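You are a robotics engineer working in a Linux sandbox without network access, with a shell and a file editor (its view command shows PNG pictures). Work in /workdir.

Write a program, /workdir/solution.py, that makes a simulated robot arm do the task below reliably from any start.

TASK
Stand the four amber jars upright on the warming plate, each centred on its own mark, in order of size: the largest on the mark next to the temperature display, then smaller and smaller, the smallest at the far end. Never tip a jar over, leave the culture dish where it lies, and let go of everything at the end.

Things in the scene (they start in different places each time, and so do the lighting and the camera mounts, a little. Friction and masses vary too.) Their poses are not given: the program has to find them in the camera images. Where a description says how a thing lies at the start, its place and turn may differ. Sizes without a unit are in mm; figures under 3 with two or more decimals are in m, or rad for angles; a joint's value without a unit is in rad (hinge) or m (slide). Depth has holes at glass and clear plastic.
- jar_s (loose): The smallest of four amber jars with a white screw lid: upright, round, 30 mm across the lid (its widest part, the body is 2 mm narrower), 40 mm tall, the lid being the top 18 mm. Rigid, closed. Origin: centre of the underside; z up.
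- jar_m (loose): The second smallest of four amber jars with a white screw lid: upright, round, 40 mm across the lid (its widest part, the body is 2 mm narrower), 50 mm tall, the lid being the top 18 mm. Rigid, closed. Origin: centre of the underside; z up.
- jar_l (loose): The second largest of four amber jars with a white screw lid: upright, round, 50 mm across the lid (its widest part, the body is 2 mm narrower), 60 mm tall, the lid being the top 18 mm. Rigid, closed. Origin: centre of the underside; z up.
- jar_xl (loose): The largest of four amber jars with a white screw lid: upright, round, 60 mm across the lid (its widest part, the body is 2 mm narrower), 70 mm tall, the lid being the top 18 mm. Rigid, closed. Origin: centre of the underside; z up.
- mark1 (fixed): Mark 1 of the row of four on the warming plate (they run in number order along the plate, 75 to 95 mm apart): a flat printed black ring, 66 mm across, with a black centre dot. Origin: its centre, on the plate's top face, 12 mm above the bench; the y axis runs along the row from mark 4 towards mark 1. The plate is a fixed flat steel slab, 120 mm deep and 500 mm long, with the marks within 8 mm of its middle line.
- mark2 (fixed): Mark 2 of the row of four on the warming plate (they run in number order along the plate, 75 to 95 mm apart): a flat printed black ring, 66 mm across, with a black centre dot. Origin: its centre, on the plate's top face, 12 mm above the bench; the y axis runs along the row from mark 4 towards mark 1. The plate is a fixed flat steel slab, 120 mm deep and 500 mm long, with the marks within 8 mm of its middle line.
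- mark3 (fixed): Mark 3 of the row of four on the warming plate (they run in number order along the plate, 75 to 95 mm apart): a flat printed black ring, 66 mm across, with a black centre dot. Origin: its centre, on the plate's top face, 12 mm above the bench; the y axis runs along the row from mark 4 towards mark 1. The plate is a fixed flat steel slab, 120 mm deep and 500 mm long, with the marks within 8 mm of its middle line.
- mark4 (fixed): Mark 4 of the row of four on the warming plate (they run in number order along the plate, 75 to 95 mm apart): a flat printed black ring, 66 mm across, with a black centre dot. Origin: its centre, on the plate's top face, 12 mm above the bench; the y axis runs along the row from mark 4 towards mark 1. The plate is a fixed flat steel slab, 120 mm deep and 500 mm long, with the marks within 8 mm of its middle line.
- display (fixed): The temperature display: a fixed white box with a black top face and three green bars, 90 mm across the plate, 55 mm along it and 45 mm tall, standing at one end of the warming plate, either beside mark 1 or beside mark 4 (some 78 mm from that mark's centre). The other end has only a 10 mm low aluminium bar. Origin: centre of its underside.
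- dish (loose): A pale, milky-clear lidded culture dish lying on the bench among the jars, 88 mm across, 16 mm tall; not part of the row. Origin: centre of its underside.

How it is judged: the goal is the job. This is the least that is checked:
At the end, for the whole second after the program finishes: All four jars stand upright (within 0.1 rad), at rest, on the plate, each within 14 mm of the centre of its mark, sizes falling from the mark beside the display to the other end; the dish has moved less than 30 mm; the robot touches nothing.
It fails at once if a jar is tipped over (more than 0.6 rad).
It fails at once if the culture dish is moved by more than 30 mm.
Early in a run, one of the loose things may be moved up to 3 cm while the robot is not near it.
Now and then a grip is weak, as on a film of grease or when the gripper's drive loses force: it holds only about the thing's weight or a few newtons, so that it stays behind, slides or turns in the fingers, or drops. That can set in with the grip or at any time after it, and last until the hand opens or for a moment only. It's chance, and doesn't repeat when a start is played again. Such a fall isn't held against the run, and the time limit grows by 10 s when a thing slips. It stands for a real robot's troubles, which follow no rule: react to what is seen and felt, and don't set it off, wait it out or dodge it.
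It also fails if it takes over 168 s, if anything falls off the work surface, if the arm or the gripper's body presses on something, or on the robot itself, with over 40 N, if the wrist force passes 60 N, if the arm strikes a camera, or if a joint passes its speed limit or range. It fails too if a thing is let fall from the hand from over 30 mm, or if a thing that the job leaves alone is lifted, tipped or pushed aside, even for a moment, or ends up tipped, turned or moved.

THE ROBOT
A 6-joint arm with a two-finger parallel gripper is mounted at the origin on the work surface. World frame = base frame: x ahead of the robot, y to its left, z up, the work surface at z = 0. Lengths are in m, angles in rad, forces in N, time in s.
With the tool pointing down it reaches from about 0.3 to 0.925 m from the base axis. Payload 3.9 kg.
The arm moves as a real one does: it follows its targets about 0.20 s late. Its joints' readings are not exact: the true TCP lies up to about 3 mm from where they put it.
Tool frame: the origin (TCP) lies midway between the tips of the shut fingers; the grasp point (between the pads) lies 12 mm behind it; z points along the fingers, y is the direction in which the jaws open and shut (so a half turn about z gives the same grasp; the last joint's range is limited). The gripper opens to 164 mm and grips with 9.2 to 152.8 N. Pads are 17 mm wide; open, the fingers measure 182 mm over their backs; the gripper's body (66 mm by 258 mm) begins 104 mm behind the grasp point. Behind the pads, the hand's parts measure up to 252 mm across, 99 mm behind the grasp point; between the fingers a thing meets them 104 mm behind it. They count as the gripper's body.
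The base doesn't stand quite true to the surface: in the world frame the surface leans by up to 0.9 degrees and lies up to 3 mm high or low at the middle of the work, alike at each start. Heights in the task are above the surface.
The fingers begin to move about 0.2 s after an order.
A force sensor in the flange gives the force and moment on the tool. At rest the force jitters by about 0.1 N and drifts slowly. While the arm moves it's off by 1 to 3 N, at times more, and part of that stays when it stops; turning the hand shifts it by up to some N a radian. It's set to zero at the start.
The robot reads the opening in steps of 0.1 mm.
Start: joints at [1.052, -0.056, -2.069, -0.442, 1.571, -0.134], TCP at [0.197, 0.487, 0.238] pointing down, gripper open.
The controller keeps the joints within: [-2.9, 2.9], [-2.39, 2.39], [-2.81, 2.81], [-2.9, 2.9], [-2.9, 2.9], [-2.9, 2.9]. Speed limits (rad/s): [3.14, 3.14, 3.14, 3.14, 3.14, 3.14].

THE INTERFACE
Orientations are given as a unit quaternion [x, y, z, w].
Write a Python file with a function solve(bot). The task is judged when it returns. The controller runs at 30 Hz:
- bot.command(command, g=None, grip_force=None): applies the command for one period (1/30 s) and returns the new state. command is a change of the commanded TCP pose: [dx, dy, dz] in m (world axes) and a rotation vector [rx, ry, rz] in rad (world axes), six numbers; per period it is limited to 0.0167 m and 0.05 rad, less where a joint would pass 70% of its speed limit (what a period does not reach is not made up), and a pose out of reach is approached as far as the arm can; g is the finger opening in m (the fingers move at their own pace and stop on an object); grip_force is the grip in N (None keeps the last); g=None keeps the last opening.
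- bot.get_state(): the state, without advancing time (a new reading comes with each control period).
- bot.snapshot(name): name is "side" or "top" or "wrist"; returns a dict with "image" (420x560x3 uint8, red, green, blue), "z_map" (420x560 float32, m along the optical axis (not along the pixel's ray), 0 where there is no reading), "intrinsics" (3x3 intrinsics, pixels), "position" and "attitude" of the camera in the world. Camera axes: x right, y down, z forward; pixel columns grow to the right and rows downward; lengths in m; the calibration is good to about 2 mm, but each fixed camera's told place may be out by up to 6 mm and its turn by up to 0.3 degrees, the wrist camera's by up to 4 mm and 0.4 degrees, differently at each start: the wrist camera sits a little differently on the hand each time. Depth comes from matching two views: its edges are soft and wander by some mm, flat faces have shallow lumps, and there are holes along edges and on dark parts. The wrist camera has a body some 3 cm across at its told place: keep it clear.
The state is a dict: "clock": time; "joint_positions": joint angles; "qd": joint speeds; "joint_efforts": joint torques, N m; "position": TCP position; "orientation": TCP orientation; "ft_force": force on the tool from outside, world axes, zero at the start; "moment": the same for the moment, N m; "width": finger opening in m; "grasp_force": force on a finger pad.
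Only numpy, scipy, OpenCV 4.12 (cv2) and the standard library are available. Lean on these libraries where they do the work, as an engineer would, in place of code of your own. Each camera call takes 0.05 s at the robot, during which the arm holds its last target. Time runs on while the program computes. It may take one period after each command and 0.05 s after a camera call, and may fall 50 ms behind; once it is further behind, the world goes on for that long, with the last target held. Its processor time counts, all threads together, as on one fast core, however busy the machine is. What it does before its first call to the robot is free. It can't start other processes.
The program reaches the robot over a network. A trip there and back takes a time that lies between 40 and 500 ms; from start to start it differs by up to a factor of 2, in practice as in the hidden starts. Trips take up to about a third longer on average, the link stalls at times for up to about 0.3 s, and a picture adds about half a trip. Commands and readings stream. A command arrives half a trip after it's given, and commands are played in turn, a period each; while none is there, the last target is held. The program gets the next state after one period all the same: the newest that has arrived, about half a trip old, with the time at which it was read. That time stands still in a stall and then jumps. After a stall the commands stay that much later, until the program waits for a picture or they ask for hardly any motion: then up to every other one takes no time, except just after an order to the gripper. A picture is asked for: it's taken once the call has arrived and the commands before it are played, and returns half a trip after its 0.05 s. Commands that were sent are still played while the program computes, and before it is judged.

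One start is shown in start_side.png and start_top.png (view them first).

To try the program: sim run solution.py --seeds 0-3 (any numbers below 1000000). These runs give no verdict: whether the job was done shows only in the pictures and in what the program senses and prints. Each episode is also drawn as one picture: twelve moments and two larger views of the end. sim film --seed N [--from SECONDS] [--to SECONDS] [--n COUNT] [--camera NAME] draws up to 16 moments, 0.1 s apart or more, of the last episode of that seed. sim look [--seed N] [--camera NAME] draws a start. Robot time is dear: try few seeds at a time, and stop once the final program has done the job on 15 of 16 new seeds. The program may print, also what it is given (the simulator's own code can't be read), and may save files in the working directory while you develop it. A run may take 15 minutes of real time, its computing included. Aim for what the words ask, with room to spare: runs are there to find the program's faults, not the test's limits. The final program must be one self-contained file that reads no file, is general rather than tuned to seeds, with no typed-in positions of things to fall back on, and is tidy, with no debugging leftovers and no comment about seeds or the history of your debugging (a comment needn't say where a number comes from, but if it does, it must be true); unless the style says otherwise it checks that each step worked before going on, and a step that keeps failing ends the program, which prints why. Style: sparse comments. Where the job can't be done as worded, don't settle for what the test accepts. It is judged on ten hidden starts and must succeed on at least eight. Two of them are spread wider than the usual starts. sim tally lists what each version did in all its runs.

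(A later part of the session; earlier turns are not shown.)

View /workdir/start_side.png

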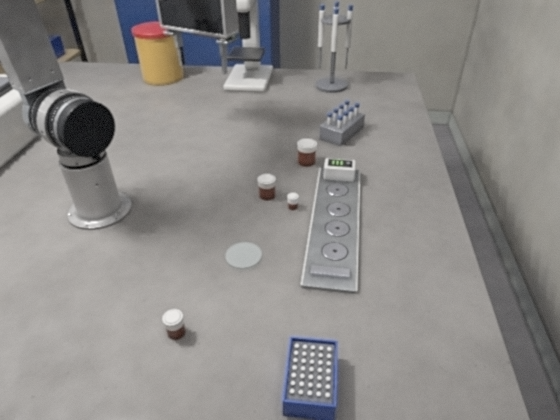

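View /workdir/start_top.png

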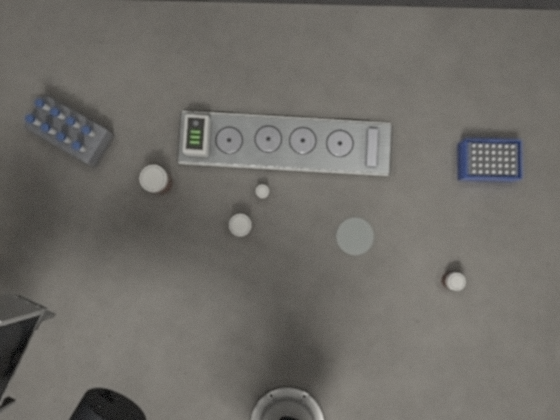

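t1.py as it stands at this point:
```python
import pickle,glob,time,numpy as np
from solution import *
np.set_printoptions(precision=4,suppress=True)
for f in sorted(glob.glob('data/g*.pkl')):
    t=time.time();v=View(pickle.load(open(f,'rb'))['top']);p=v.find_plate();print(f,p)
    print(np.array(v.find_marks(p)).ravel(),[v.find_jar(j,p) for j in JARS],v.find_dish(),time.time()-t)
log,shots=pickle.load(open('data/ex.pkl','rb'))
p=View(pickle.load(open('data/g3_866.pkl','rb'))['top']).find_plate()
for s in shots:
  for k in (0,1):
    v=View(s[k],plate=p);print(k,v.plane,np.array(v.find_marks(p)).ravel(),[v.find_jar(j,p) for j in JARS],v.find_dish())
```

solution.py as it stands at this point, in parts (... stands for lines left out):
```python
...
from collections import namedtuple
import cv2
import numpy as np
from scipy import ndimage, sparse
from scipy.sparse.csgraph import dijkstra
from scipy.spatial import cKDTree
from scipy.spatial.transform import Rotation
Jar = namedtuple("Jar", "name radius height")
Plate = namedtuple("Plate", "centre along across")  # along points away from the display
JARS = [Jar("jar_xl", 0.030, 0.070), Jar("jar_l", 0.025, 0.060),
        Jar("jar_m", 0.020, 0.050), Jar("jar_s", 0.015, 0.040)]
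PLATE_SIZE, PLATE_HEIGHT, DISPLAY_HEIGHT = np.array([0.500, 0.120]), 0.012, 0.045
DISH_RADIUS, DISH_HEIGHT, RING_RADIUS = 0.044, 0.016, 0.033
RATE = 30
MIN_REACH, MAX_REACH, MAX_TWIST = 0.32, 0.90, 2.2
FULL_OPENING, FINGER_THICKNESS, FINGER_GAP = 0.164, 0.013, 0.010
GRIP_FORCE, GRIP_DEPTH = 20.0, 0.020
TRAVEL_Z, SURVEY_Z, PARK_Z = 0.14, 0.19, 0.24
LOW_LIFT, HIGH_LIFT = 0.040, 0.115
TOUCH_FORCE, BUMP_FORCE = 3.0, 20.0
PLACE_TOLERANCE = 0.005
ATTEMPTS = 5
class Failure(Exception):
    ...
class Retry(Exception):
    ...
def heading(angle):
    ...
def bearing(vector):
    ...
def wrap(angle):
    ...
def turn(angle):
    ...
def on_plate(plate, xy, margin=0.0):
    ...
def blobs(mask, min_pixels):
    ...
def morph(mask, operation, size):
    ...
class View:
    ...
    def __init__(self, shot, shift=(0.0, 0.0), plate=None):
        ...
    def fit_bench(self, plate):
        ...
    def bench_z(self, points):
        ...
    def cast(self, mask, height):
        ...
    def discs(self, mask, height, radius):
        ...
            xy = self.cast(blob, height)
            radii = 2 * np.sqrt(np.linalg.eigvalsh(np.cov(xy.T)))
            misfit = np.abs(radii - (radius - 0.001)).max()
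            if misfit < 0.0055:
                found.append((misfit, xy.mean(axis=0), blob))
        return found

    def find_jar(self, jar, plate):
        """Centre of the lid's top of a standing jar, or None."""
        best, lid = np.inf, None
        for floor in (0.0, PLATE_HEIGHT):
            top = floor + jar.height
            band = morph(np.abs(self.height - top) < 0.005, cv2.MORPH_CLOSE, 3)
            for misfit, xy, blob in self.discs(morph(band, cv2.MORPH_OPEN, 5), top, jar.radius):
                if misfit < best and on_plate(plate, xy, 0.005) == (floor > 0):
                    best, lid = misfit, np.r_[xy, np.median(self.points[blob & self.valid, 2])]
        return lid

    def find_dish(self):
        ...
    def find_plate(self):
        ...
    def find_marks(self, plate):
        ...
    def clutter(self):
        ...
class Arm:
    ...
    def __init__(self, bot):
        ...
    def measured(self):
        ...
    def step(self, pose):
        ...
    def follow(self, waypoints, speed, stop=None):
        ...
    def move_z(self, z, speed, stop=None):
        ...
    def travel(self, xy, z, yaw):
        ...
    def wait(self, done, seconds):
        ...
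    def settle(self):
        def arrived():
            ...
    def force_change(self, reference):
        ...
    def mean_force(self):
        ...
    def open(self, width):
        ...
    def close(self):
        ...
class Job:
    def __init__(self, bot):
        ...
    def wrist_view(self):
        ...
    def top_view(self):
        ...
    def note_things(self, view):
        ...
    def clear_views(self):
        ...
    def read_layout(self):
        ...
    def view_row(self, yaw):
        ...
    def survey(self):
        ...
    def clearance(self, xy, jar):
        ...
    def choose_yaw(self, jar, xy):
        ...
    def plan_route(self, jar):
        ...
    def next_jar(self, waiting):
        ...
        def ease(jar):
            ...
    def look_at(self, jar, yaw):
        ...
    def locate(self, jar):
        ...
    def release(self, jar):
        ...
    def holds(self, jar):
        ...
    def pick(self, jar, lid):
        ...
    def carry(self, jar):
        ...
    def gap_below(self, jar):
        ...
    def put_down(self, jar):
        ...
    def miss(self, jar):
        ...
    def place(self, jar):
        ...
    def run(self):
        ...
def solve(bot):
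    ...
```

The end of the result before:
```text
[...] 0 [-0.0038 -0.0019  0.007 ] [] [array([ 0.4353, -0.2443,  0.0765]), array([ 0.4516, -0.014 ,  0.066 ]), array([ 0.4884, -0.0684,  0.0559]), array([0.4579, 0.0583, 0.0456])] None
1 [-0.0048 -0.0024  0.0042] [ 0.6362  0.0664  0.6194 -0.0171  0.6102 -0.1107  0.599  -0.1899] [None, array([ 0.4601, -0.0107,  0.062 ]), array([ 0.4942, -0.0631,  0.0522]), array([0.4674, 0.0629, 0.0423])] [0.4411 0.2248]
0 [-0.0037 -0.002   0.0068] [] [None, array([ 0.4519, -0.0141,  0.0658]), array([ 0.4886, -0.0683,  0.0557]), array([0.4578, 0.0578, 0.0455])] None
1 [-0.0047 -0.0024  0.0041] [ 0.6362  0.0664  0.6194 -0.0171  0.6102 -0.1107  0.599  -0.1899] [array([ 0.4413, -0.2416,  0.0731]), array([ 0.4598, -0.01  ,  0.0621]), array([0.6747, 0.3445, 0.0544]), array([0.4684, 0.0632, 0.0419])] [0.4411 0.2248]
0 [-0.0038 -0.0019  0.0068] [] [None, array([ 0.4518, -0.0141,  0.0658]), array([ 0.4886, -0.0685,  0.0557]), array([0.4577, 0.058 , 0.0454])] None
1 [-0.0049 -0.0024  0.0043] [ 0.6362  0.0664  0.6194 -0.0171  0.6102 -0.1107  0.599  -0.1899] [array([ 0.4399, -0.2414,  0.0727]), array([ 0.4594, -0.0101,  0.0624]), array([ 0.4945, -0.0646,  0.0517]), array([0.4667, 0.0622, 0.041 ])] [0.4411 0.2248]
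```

```bash
cd /workdir; python3 - <<'E'
s=open('solution.py').read()
s=s.replace('''                if misfit < best and on_plate(plate, xy, 0.005) == (floor > 0):
''','''                supported = on_plate(plate, xy, 0.005) == (floor > 0)
                if misfit < best and supported and self.stands_free(xy, jar.radius, top):
''')
s=s.replace('''    def find_jar(self, jar, plate):''','''    def stands_free(self, xy, radius, top):
        distance = np.linalg.norm(self.points[..., :2] - xy, axis=-1)
        around = self.valid & ~self.blocked & (np.abs(distance - radius - 0.010) < 0.004)
        return around.any() and np.mean(self.height[around] > top - 0.02) < 0.25

    def find_jar(self, jar, plate):''')
open('solution.py','w').write(s)
E
python3 t1.py | cut -c1-260 | sed 's/array//g'
cat > mkdev.py <<'E'
s=open('solution.py').read()
s+='''

import pickle, os, time as _t
_solve=solve
class Rec:
    def __init__(s,b): s.b=b;s.log=[];s.shots=[]
    def get_state(s): return s.b.get_state()
    def command(s,*a):
        r=s.b.command(*a);s.log.append((a,r));return r
    def snapshot(s,n):
        r=s.b.snapshot(n);s.shots.append((n,r,s.b.get_state()));return r
def _w(name):
    f=getattr(Job,name)
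    def g(self,*a):
        r=f(self,*a);st=self.arm.state
        print('%.1f'%st['clock'],name,a[0].name if a else '',r if name!='survey' else (self.top_shift,self.wrist_shift),'w %.4f'%st['width'],'miss',self.jars[a[0]]-self.marks[a[0]] if name=='locate' else '')
        return r
    setattr(Job,name,g)
for n in 'survey locate pick carry gap_below put_down'.split(): _w(n)
np.set_printoptions(precision=4,suppress=True)
def solve(bot):
    r=Rec(bot)
    try: _solve(r)
    finally:
        fn='/workdir/data/r%d.pkl'%(_t.time()*1000%1e8);print(fn);pickle.dump((r.log,r.shots),open(fn,'wb'))
'''
open('dev.py','w').write(s)
E
python3 mkdev.py; sim run dev.py --seeds 0-1
```

```text
data/g0_869.pkl Plate(centre=([0.5378, 0.0825]), along=([-0.0153,  0.9999]), across=([0.9999, 0.0153]))
[ 0.5347 -0.0445  0.5354  0.0405  0.5382  0.1205  0.5258  0.2084] [([ 0.4204, -0.0507,  0.0751]), ([ 0.5136, -0.2368,  0.0666]), ([0.411 , 0.2884, 0.0551]), ([ 0.5582, -0.3337,  0.0459])] [0.3991 0.0808] 0.11036849021911621
data/g1_872.pkl Plate(centre=([ 0.6125, -0.0627]), along=([-0.1281, -0.9918]), across=([ 0.9918, -0.1281]))
[ 0.6321  0.0658  0.6161 -0.0188  0.6082 -0.1035  0.6064 -0.188 ] [([0.5007, 0.0598, 0.0728]), ([ 0.4671, -0.02  ,  0.0641]), ([ 0.4599, -0.2351,  0.0544]), ([0.4448, 0.139 , 0.0422])] [0.4429 0.2829] 0.08044123649597168
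data/g2_865.pkl Plate(centre=([0.6586, 0.0253]), along=([ 0.1357, -0.9908]), across=([0.9908, 0.1357]))
[ 0.6384  0.1507  0.6544  0.0631  0.6609 -0.0138  0.67   -0.1023] [([ 0.4947, -0.1768,  0.0671]), ([ 0.3936, -0.1734,  0.0581]), ([0.3875, 0.2   , 0.0478]), ([ 0.5258, -0.0406,  0.0376])] [0.4695 0.2686] 0.0669240951538086
data/g3_866.pkl Plate(centre=([ 0.6117, -0.0644]), along=([-0.1398, -0.9902]), across=([ 0.9902, -0.1398]))
[ 0.6362  0.0664  0.6194 -0.0171  0.6102 -0.1107  0.599  -0.1899] [([ 0.4385, -0.24  ,  0.0731]), ([ 0.4597, -0.0105,  0.062 ]), ([ 0.4842, -0.0781,  0.0533]), ([0.4671, 0.0624, 0.0418])] [0.4411 0.2248] 0.06877446174621582
data/g4_1401.pkl Plate(centre=([0.6743, 0.0004]), along=([0.0766, 0.9971]), across=([ 0.9971, -0.0766]))
[ 0.6636 -0.1262  0.6705 -0.0364  0.67    0.0489  0.6751  0.1277] [([0.3859, 0.2257, 0.0696]), ([ 0.4029, -0.2009,  0.0606]), ([ 0.5521, -0.0194,  0.0493]), ([ 0.4819, -0.0951,  0.0399])] [0.4702 0.1133] 0.0684194564819336
data/g5_1398.pkl Plate(centre=([ 0.6734, -0.0561]), along=([0.1365, 0.9906]), across=([ 0.9906, -0.1365]))
[ 0.6652 -0.1812  0.6678 -0.0967  0.6859 -0.0165  0.6924  0.0674] [([ 0.5249, -0.1045,  0.0639]), ([ 0.5027, -0.2281,  0.0558]), ([ 0.4361, -0.1089,  0.0448]), ([0.5514, 0.0652, 0.0324])] [0.4261 0.2597] 0.06844401359558105
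0 [-0.0044 -0.0096  0.0075] [ 0.6345  0.0616  0.6198 -0.0212] [None, ([ 0.459 , -0.0154,  0.0664]), None, ([0.4653, 0.0567, 0.0455])] None
1 [-0.0048 -0.0025  0.0042] [ 0.6102 -0.1107  0.599  -0.1899] [([ 0.4395, -0.2405,  0.0728]), None, ([ 0.4853, -0.0774,  0.0523]), None] [0.4411 0.2248]
0 [ 0.0053 -0.002   0.002 ] [ 0.6306  0.0692  0.6157 -0.0145  0.6085 -0.1084] [None, ([ 0.4552, -0.0093,  0.0651]), ([ 0.4922, -0.0637,  0.0555]), ([0.4616, 0.0632, 0.0448])] None
1 [-0.0048 -0.0025  0.0042] [ 0.6102 -0.1107  0.599  -0.1899] [([ 0.4395, -0.2403,  0.0725]), None, ([ 0.4953, -0.064 ,  0.0529]), None] [0.4411 0.2248]
0 [-0.0034 -0.0011  0.0068] [ 0.6297  0.0633  0.614  -0.0193  0.6068 -0.1132  0.5956 -0.1925] [None, None, ([ 0.4912, -0.0684,  0.0557]), None] None
1 [-0.0048 -0.0025  0.0043] [ 0.599  -0.1899] [([ 0.44  , -0.2399,  0.0728]), None, ([ 0.4936, -0.0648,  0.0524]), None] [0.4411 0.2248]
0 [-0.0038 -0.0019  0.007 ] [] [([ 0.4353, -0.2443,  0.0765]), ([ 0.4516, -0.014 ,  0.066 ]), ([ 0.4884, -0.0684,  0.0559]), ([0.4579, 0.0583, 0.0456])] None
1 [-0.0048 -0.0024  0.0042] [ 0.6362  0.0664  0.6194 -0.0171  0.6102 -0.1107  0.599  -0.1899] [None, ([ 0.4601, -0.0107,  0.062 ]), ([ 0.4942, -0.0631,  0.0522]), ([0.4674, 0.0629, 0.0423])] [0.4411 0.2248]
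0 [-0.0037 -0.002   0.0068] [] [None, ([ 0.4519, -0.0141,  0.0658]), ([ 0.4886, -0.0683,  0.0557]), ([0.4578, 0.0578, 0.0455])] None
1 [-0.0047 -0.0024  0.0041] [ 0.6362  0.0664  0.6194 -0.0171  0.6102 -0.1107  0.599  -0.1899] [([ 0.4413, -0.2416,  0.0731]), ([ 0.4598, -0.01  ,  0.0621]), ([ 0.4945, -0.0642,  0.0519]), ([0.4684, 0.0632, 0.0419])] [0.4411 0.2248]
0 [-0.0038 -0.0019  0.0068] [] [None, ([ 0.4518, -0.0141,  0.0658]), ([ 0.4886, -0.0685,  0.0557]), ([0.4577, 0.058 , 0.0454])] None
1 [-0.0049 -0.0024  0.0043] [ 0.6362  0.0664  0.6194 -0.0171  0.6102 -0.1107  0.599  -0.1899] [([ 0.4399, -0.2414,  0.0727]), ([ 0.4594, -0.0101,  0.0624]), ([ 0.4945, -0.0646,  0.0517]), ([0.4667, 0.0622, 0.041 ])] [0.4411 0.2248]
seed 0: ran (79.76 s, 0.53 s of it while the program computed)
  peaks (forces smoothed over 0.04 s; joint_speed as a share of its limit): {'wrist_N': 14.13, 'joint_speed': 0.48}
  printed:
    6.5 survey  (array([-0.0022, -0.0019]), array([0.0042, 0.001 ])) w 0.1640 miss 
    8.8 locate jar_l [ 0.4557 -0.0128  0.0659] w 0.0700 miss [-0.1607  0.0058]
    13.6 pick jar_l None w 0.0496 miss 
    16.2 carry jar_l None w 0.0496 miss 
    16.8 gap_below jar_l 0.02896799318876281 w 0.0496 miss 
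    21.5 put_down jar_l None w 0.0700 miss 
    22.6 locate jar_l [ 0.6181 -0.0189  0.0773] w 0.0700 miss [ 0.0017 -0.0003]
    25.1 locate jar_m [ 0.4916 -0.0678  0.0559] w 0.0600 miss [-0.1176  0.0447]
    30.3 pick jar_m None w 0.0395 miss 
    32.6 carry jar_m None w 0.0396 miss 
    33.3 gap_below jar_m 0.02859847452417813 w 0.0396 miss 
    38.4 put_down jar_m None w 0.0600 miss 
    39.5 locate jar_m [ 0.6095 -0.1122  0.0676] w 0.0600 miss [0.0003 0.0003]
    42.0 locate jar_s [0.4624 0.0614 0.0453] w 0.0500 miss [-0.1361  0.2532]
    46.9 pick jar_s None w 0.0294 miss 
    50.7 carry jar_s None w 0.0292 miss 
    51.3 gap_below jar_s 0.02110580773458518 w 0.0292 miss 
    55.9 put_down jar_s None w 0.0500 miss 
    57.0 locate jar_s [ 0.5995 -0.1931  0.0577] w 0.0500 miss [ 0.001  -0.0013]
    59.2 locate jar_xl [ 0.4348 -0.2459  0.0767] w 0.0800 miss [-0.1973 -0.31  ]
    63.9 pick jar_xl None w 0.0596 miss 
    68.5 carry jar_xl None w 0.0596 miss 
    69.2 gap_below jar_xl 0.030476347726430236 w 0.0596 miss 
    73.8 put_down jar_xl None w 0.0800 miss 
    74.9 locate jar_xl [0.6336 0.0647 0.0868] w 0.0800 miss [0.0015 0.0007]
    Done; off centre by 1.3, 1.4, 1.7, 3.5 mm
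    /workdir/data/r21486453.pkl
seed 1: ran (76.42 s, 0.46 s of it while the program computed)
  peaks (forces smoothed over 0.04 s; joint_speed as a share of its limit): {'wrist_N': 14.65, 'joint_speed': 0.45}
  printed:
    6.0 survey  (array([ 0.0066, -0.0094]), array([ 0.0036, -0.0022])) w 0.1640 miss 
    8.2 locate jar_xl [ 0.4998 -0.1877  0.0759] w 0.0800 miss [-0.1439 -0.3289]
    12.4 pick jar_xl None w 0.0596 miss 
    16.9 carry jar_xl None w 0.0596 miss 
    17.3 gap_below jar_xl 0.03026998666864135 w 0.0596 miss 
    21.5 put_down jar_xl None w 0.0800 miss 
    22.5 locate jar_xl [0.6447 0.1416 0.086 ] w 0.0800 miss [0.001  0.0004]
    25.1 locate jar_l [ 0.3975 -0.1861  0.0661] w 0.0700 miss [-0.2627 -0.2396]
    29.4 pick jar_l None w 0.0496 miss 
    33.9 carry jar_l None w 0.0496 miss 
    34.3 gap_below jar_l 0.030148254650424783 w 0.0496 miss 
    38.5 put_down jar_l None w 0.0700 miss 
    39.6 locate jar_l [0.6611 0.0543 0.0762] w 0.0700 miss [0.0009 0.0007]
    41.9 locate jar_m [0.393  0.1925 0.0544] w 0.0600 miss [-0.2751  0.2155]
    46.3 pick jar_m None w 0.0395 miss 
    50.4 carry jar_m None w 0.0395 miss 
    50.9 gap_below jar_m 0.028456095896041006 w 0.0395 miss 
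    55.4 put_down jar_m None w 0.0600 miss 
    56.5 locate jar_m [ 0.6692 -0.0228  0.0662] w 0.0600 miss [0.001  0.0003]
    58.4 locate jar_s [ 0.5221 -0.0708  0.0447] w 0.0500 miss [-0.1562  0.0407]
    63.0 pick jar_s None w 0.0295 miss 
    65.5 carry jar_s None w 0.0295 miss 
    66.0 gap_below jar_s 0.028755662527729105 w 0.0295 miss 
    70.5 put_down jar_s None w 0.0500 miss 
    71.5 locate jar_s [ 0.6796 -0.1112  0.0564] w 0.0500 miss [0.0014 0.0003]
    Done; off centre by 1.2, 1.3, 2.8, 4.2 mm
    /workdir/data/r21483566.pkl
seed 0 drawn, picture: /workdir/pics/film_9_0.png
seed 1 drawn, picture: /workdir/pics/film_9_1.png
2 run
```

View /workdir/pics/film_9_0.png

```bash
cd /workdir; cat > pl.py <<'E'
import pickle,sys,cv2,numpy as np
log,shots=pickle.load(open(sys.argv[1],'rb'))
a,b=float(sys.argv[2]),float(sys.argv[3]);n=int(sys.argv[4]) if len(sys.argv)>4 else 4
for c,s in log[::n]:
    if a<s['clock']<b: print(round(s['clock'],2),np.round(c[0][2]*1e3,2),c[1],s['position'].round(4),s['ft_force'].round(1),round(s['width'],4),round(s['grasp_force'],1))
ims=[cv2.putText(r['image'][:300,:,::-1].copy(),'%.1f'%s['clock'],(5,25),0,.8,(0,255,255),2) for n,r,s in shots if n=='wrist'][:18]
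while len(ims)%3: ims.append(ims[0]*0)
cv2.imwrite('a.png',np.vstack([np.hstack(ims[i:i+3]) for i in range(0,len(ims),3)]))
E
python3 pl.py data/r21486453.pkl 45 56
```

View /workdir/a.png

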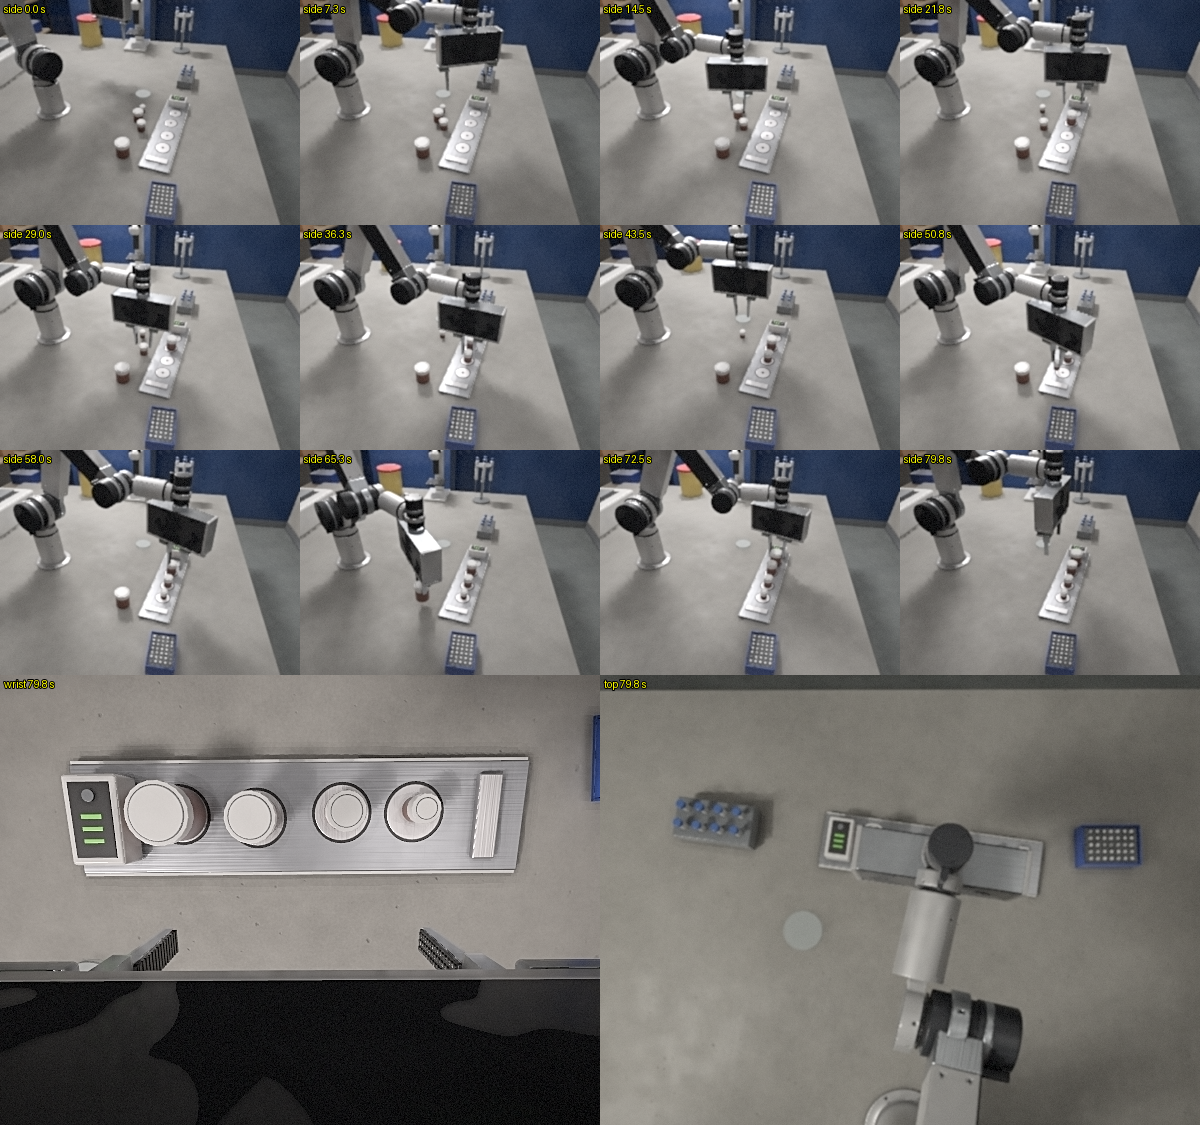

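```text
45.15 -1.32 0.05 [0.4614 0.0622 0.0576] [ -1.1 -12.4  -0.2] 0.05 0.0
45.26 -1.32 0.05 [0.4614 0.0622 0.0547] [ -0.5 -12.1   0.1] 0.05 0.0
45.41 -1.32 0.05 [0.4614 0.0622 0.0493] [ -0.8 -12.    0.2] 0.05 0.0
45.55 -0.92 0.05 [0.4613 0.0622 0.0438] [ -0.9 -12.3  -0.1] 0.05 0.0
45.68 -0.4 0.05 [0.4614 0.0622 0.0386] [ -1.2 -11.8   0.1] 0.05 0.0
45.81 0.0 0.05 [0.4613 0.0622 0.0337] [ -0.9 -12.   -0.2] 0.05 0.0
45.92 0.0 0.05 [0.4613 0.0622 0.0306] [ -0.6 -11.1  -0.2] 0.05 0.0
46.08 0.0 0.05 [0.4613 0.0622 0.027 ] [ -0.6 -12.1  -0.1] 0.05 0.0
46.17 0.0 0.05 [0.4613 0.0622 0.0256] [ -0.7 -12.3   0.1] 0.05 0.0
46.34 0.0 0.0 [0.4614 0.0622 0.0249] [ -1.2 -11.9  -0.2] 0.05 0.0
46.43 0.0 0.0 [0.4614 0.0622 0.0248] [ -0.8 -11.9  -0. ] 0.05 0.0
46.59 0.0 0.0 [0.4614 0.0622 0.0248] [ -0.9 -11.9   0. ] 0.05 0.0
46.75 0.0 0.0 [0.4614 0.0622 0.0247] [ -0.6 -12.1  -0.2] 0.0459 0.0
46.87 0.0 0.0 [0.4614 0.0622 0.0247] [ -0.5 -12.    0.1] 0.0303 0.0
46.98 0.67 0.0 [0.4614 0.0622 0.0247] [ -0.9 -11.9   0.3] 0.0294 20.0
47.1 1.56 0.0 [0.4614 0.0622 0.0247] [ -0.8 -12.    0.3] 0.0294 20.0
47.28 2.22 0.0 [0.4613 0.0622 0.0247] [ -0.4 -12.   -0.3] 0.0294 20.0
47.39 2.22 0.0 [0.4609 0.0622 0.0251] [ -0.8 -12.3  -0.3] 0.0294 20.0
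47.54 2.0 0.0 [0.4602 0.0622 0.0286] [ -0.7 -12.1  -1.6] 0.0294 20.0
47.68 1.11 0.0 [0.4608 0.0622 0.0361] [ -1.1 -11.8   0.1] 0.0294 20.0
47.74 0.22 0.0 [0.4611 0.0622 0.0398] [ -1.  -11.6  -0.5] 0.0294 20.0
47.93 0.0 0.0 [0.4614 0.0622 0.0522] [  0.4 -11.5  -0.7] 0.0294 20.0
48.05 0.0 0.0 [0.4615 0.0622 0.0584] [ -0.2 -11.9  -0.4] 0.0294 20.0
48.19 0.0 0.0 [0.4615 0.0621 0.0628] [ -1.  -12.   -0.5] 0.0294 20.0
48.34 0.0 0.0 [0.4639 0.0602 0.0645] [ -1.3 -11.2  -0.6] 0.0294 20.0
48.48 0.0 0.0 [0.4706 0.0548 0.0651] [ -1.1 -11.3  -0.3] 0.0294 20.0
48.62 0.0 0.0 [0.4815 0.0448 0.065 ] [ -1.2 -12.4  -0.7] 0.0294 20.0
48.75 0.0 0.0 [0.4927 0.0332 0.0649] [ -0.4 -11.8  -0.3] 0.0294 20.0
48.85 0.0 0.0 [0.5    0.0236 0.0648] [ -1.  -11.8  -0.5] 0.0294 20.0
48.99 0.0 0.0 [0.507  0.0076 0.0647] [ -0.3 -12.5  -0.4] 0.0294 20.0
49.12 0.0 0.0 [ 0.5095 -0.0089  0.0647] [ -0.9 -11.5  -0.1] 0.0296 11.1
49.29 0.0 0.0 [ 0.5103 -0.0302  0.0647] [ -1.3 -11.8   0.1] 0.0292 20.0
49.41 0.0 0.0 [ 0.5106 -0.0452  0.0647] [ -1.6 -12.3  -0.5] 0.0292 20.0
49.52 0.0 0.0 [ 0.5111 -0.059   0.0647] [ -2.7 -11.7  -0.1] 0.0292 20.0
49.61 0.0 0.0 [ 0.5125 -0.0707  0.0647] [ -1.6 -10.8   0.5] 0.0292 20.0
49.79 0.0 0.0 [ 0.5165 -0.0939  0.0647] [ -2.1 -11.1  -0.8] 0.0292 20.0
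49.92 0.0 0.0 [ 0.518  -0.1109  0.0647] [ -1.4 -10.7  -0.1] 0.0292 20.0
50.07 0.0 0.0 [ 0.5185 -0.1291  0.0647] [ -1.9 -11.1  -1. ] 0.0292 20.0
50.14 0.0 0.0 [ 0.5187 -0.1388  0.0647] [ -2.9 -11.4  -0.1] 0.0292 20.0
50.33 0.0 0.0 [ 0.5228 -0.1616  0.0647] [ -3.4 -11.8  -0.4] 0.0292 20.0
50.47 0.0 0.0 [ 0.5321 -0.1764  0.0647] [ -4.  -12.5  -0.5] 0.0292 20.0
50.58 0.0 0.0 [ 0.5435 -0.185   0.0647] [ -3.1 -12.4  -0.2] 0.0292 20.0
50.73 0.0 0.0 [ 0.5608 -0.191   0.0647] [ -3.5 -11.7  -0.1] 0.0292 20.0
50.87 0.0 0.0 [ 0.5767 -0.1926  0.0647] [ -3.3 -10.9  -0.1] 0.0292 20.0
51.02 0.0 0.0 [ 0.59   -0.1927  0.0647] [ -2.6 -11.9  -0.4] 0.0292 20.0
51.12 0.0 0.0 [ 0.5946 -0.1924  0.0647] [ -3.9 -12.1  -0.1] 0.0292 20.0
51.28 0.0 0.0 [ 0.5976 -0.192   0.0647] [ -3.6 -11.1  -0.7] 0.0292 20.0
51.8 -0.49 0.0 [ 0.5985 -0.1918  0.0647] [ -3.4 -11.4  -0.6] 0.0292 20.0
51.92 -1.15 0.0 [ 0.5985 -0.1918  0.0647] [ -3.4 -11.4  -0.6] 0.0292 20.0
52.02 -1.65 0.0 [ 0.5985 -0.1918  0.0647] [ -3.5 -11.5  -0.5] 0.0292 20.0
52.17 -0.99 0.0 [ 0.5984 -0.1918  0.064 ] [ -3.6 -11.3  -0.9] 0.0292 20.0
52.33 -0.33 0.0 [ 0.5993 -0.1922  0.0617] [ -3.4 -11.6   0. ] 0.0292 20.0
52.42 0.0 0.0 [ 0.5991 -0.1921  0.0582] [ -3.9 -12.2  -0.1] 0.0292 20.0
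52.61 0.0 0.0 [ 0.5986 -0.1919  0.051 ] [ -3.1 -12.   -0.6] 0.0292 20.0
52.72 0.0 0.0 [ 0.5985 -0.1918  0.0484] [ -3.3 -11.4  -1.1] 0.0292 20.0
52.87 0.0 0.0 [ 0.5985 -0.1918  0.0471] [ -3.  -11.5  -0.6] 0.0292 20.0
53.01 0.0 0.0 [ 0.5985 -0.1918  0.0468] [ -3.2 -11.4  -0.5] 0.0292 20.0
53.1 -0.05 0.0 [ 0.5985 -0.1918  0.0467] [ -3.3 -11.4  -0. ] 0.0292 20.0
53.27 -0.11 0.0 [ 0.5985 -0.1918  0.0467] [ -3.  -11.8   0. ] 0.0292 20.0
53.39 -0.13 0.0 [ 0.5985 -0.1918  0.0466] [ -2.9 -11.7  -0.6] 0.0292 20.0
53.54 -0.13 0.0 [ 0.5985 -0.1918  0.0464] [ -3.  -11.5  -0.2] 0.0292 20.0
53.68 -0.13 0.0 [ 0.5985 -0.1918  0.0461] [ -3.1 -12.1  -0.3] 0.0292 20.0
53.81 -0.13 0.0 [ 0.5985 -0.1918  0.0456] [ -3.5 -11.7  -0.6] 0.0292 20.0
53.88 -0.13 0.0 [ 0.5985 -0.1918  0.0453] [ -3.7 -11.9  -0.3] 0.0292 20.0
54.07 -0.13 0.0 [ 0.5985 -0.1918  0.0446] [ -3.3 -12.    0.1] 0.0292 20.0
54.17 -0.13 0.0 [ 0.5985 -0.1918  0.0442] [ -3.5 -11.    2.2] 0.0292 20.0
54.31 0.0 0.05 [ 0.5989 -0.192   0.0442] [ -4.7 -11.2   6.4] 0.0292 20.0
54.46 0.0 0.05 [ 0.5993 -0.1922  0.0441] [ -5.4 -10.2   9.9] 0.0292 20.0
54.61 0.0 0.05 [ 0.5997 -0.1923  0.0441] [ -6.1 -10.   13.5] 0.0292 20.0
54.73 0.0 0.05 [ 0.5993 -0.1921  0.0433] [ -4.  -10.9  -0.1] 0.0334 0.0
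54.83 0.0 0.05 [ 0.5987 -0.1919  0.0425] [ -3.6 -11.6   0.3] 0.0451 0.0
55.01 0.97 0.05 [ 0.5985 -0.1918  0.0422] [ -3.8 -11.4   0. ] 0.0499 0.0
55.1 2.91 0.05 [ 0.5984 -0.1918  0.0422] [ -3.8 -11.3  -0.4] 0.05 0.0
55.23 4.85 0.05 [ 0.5984 -0.1917  0.0422] [ -3.7 -11.1   0.1] 0.05 0.0
55.39 4.85 0.05 [ 0.5973 -0.1912  0.0433] [ -3.7 -10.9  -0.7] 0.05 0.0
55.47 4.85 0.05 [ 0.5972 -0.1912  0.047 ] [ -3.4 -11.4  -0.9] 0.05 0.0
55.67 3.88 0.05 [ 0.5982 -0.1917  0.0686] [ -3.2 -12.5   0. ] 0.05 0.0
55.8 1.94 0.05 [ 0.5984 -0.1918  0.0857] [ -3.9 -11.4  -1.4] 0.05 0.0
55.94 0.0 0.05 [ 0.5986 -0.1918  0.1058] [ -3.5 -11.8  -0.7] 0.05 0.0
```

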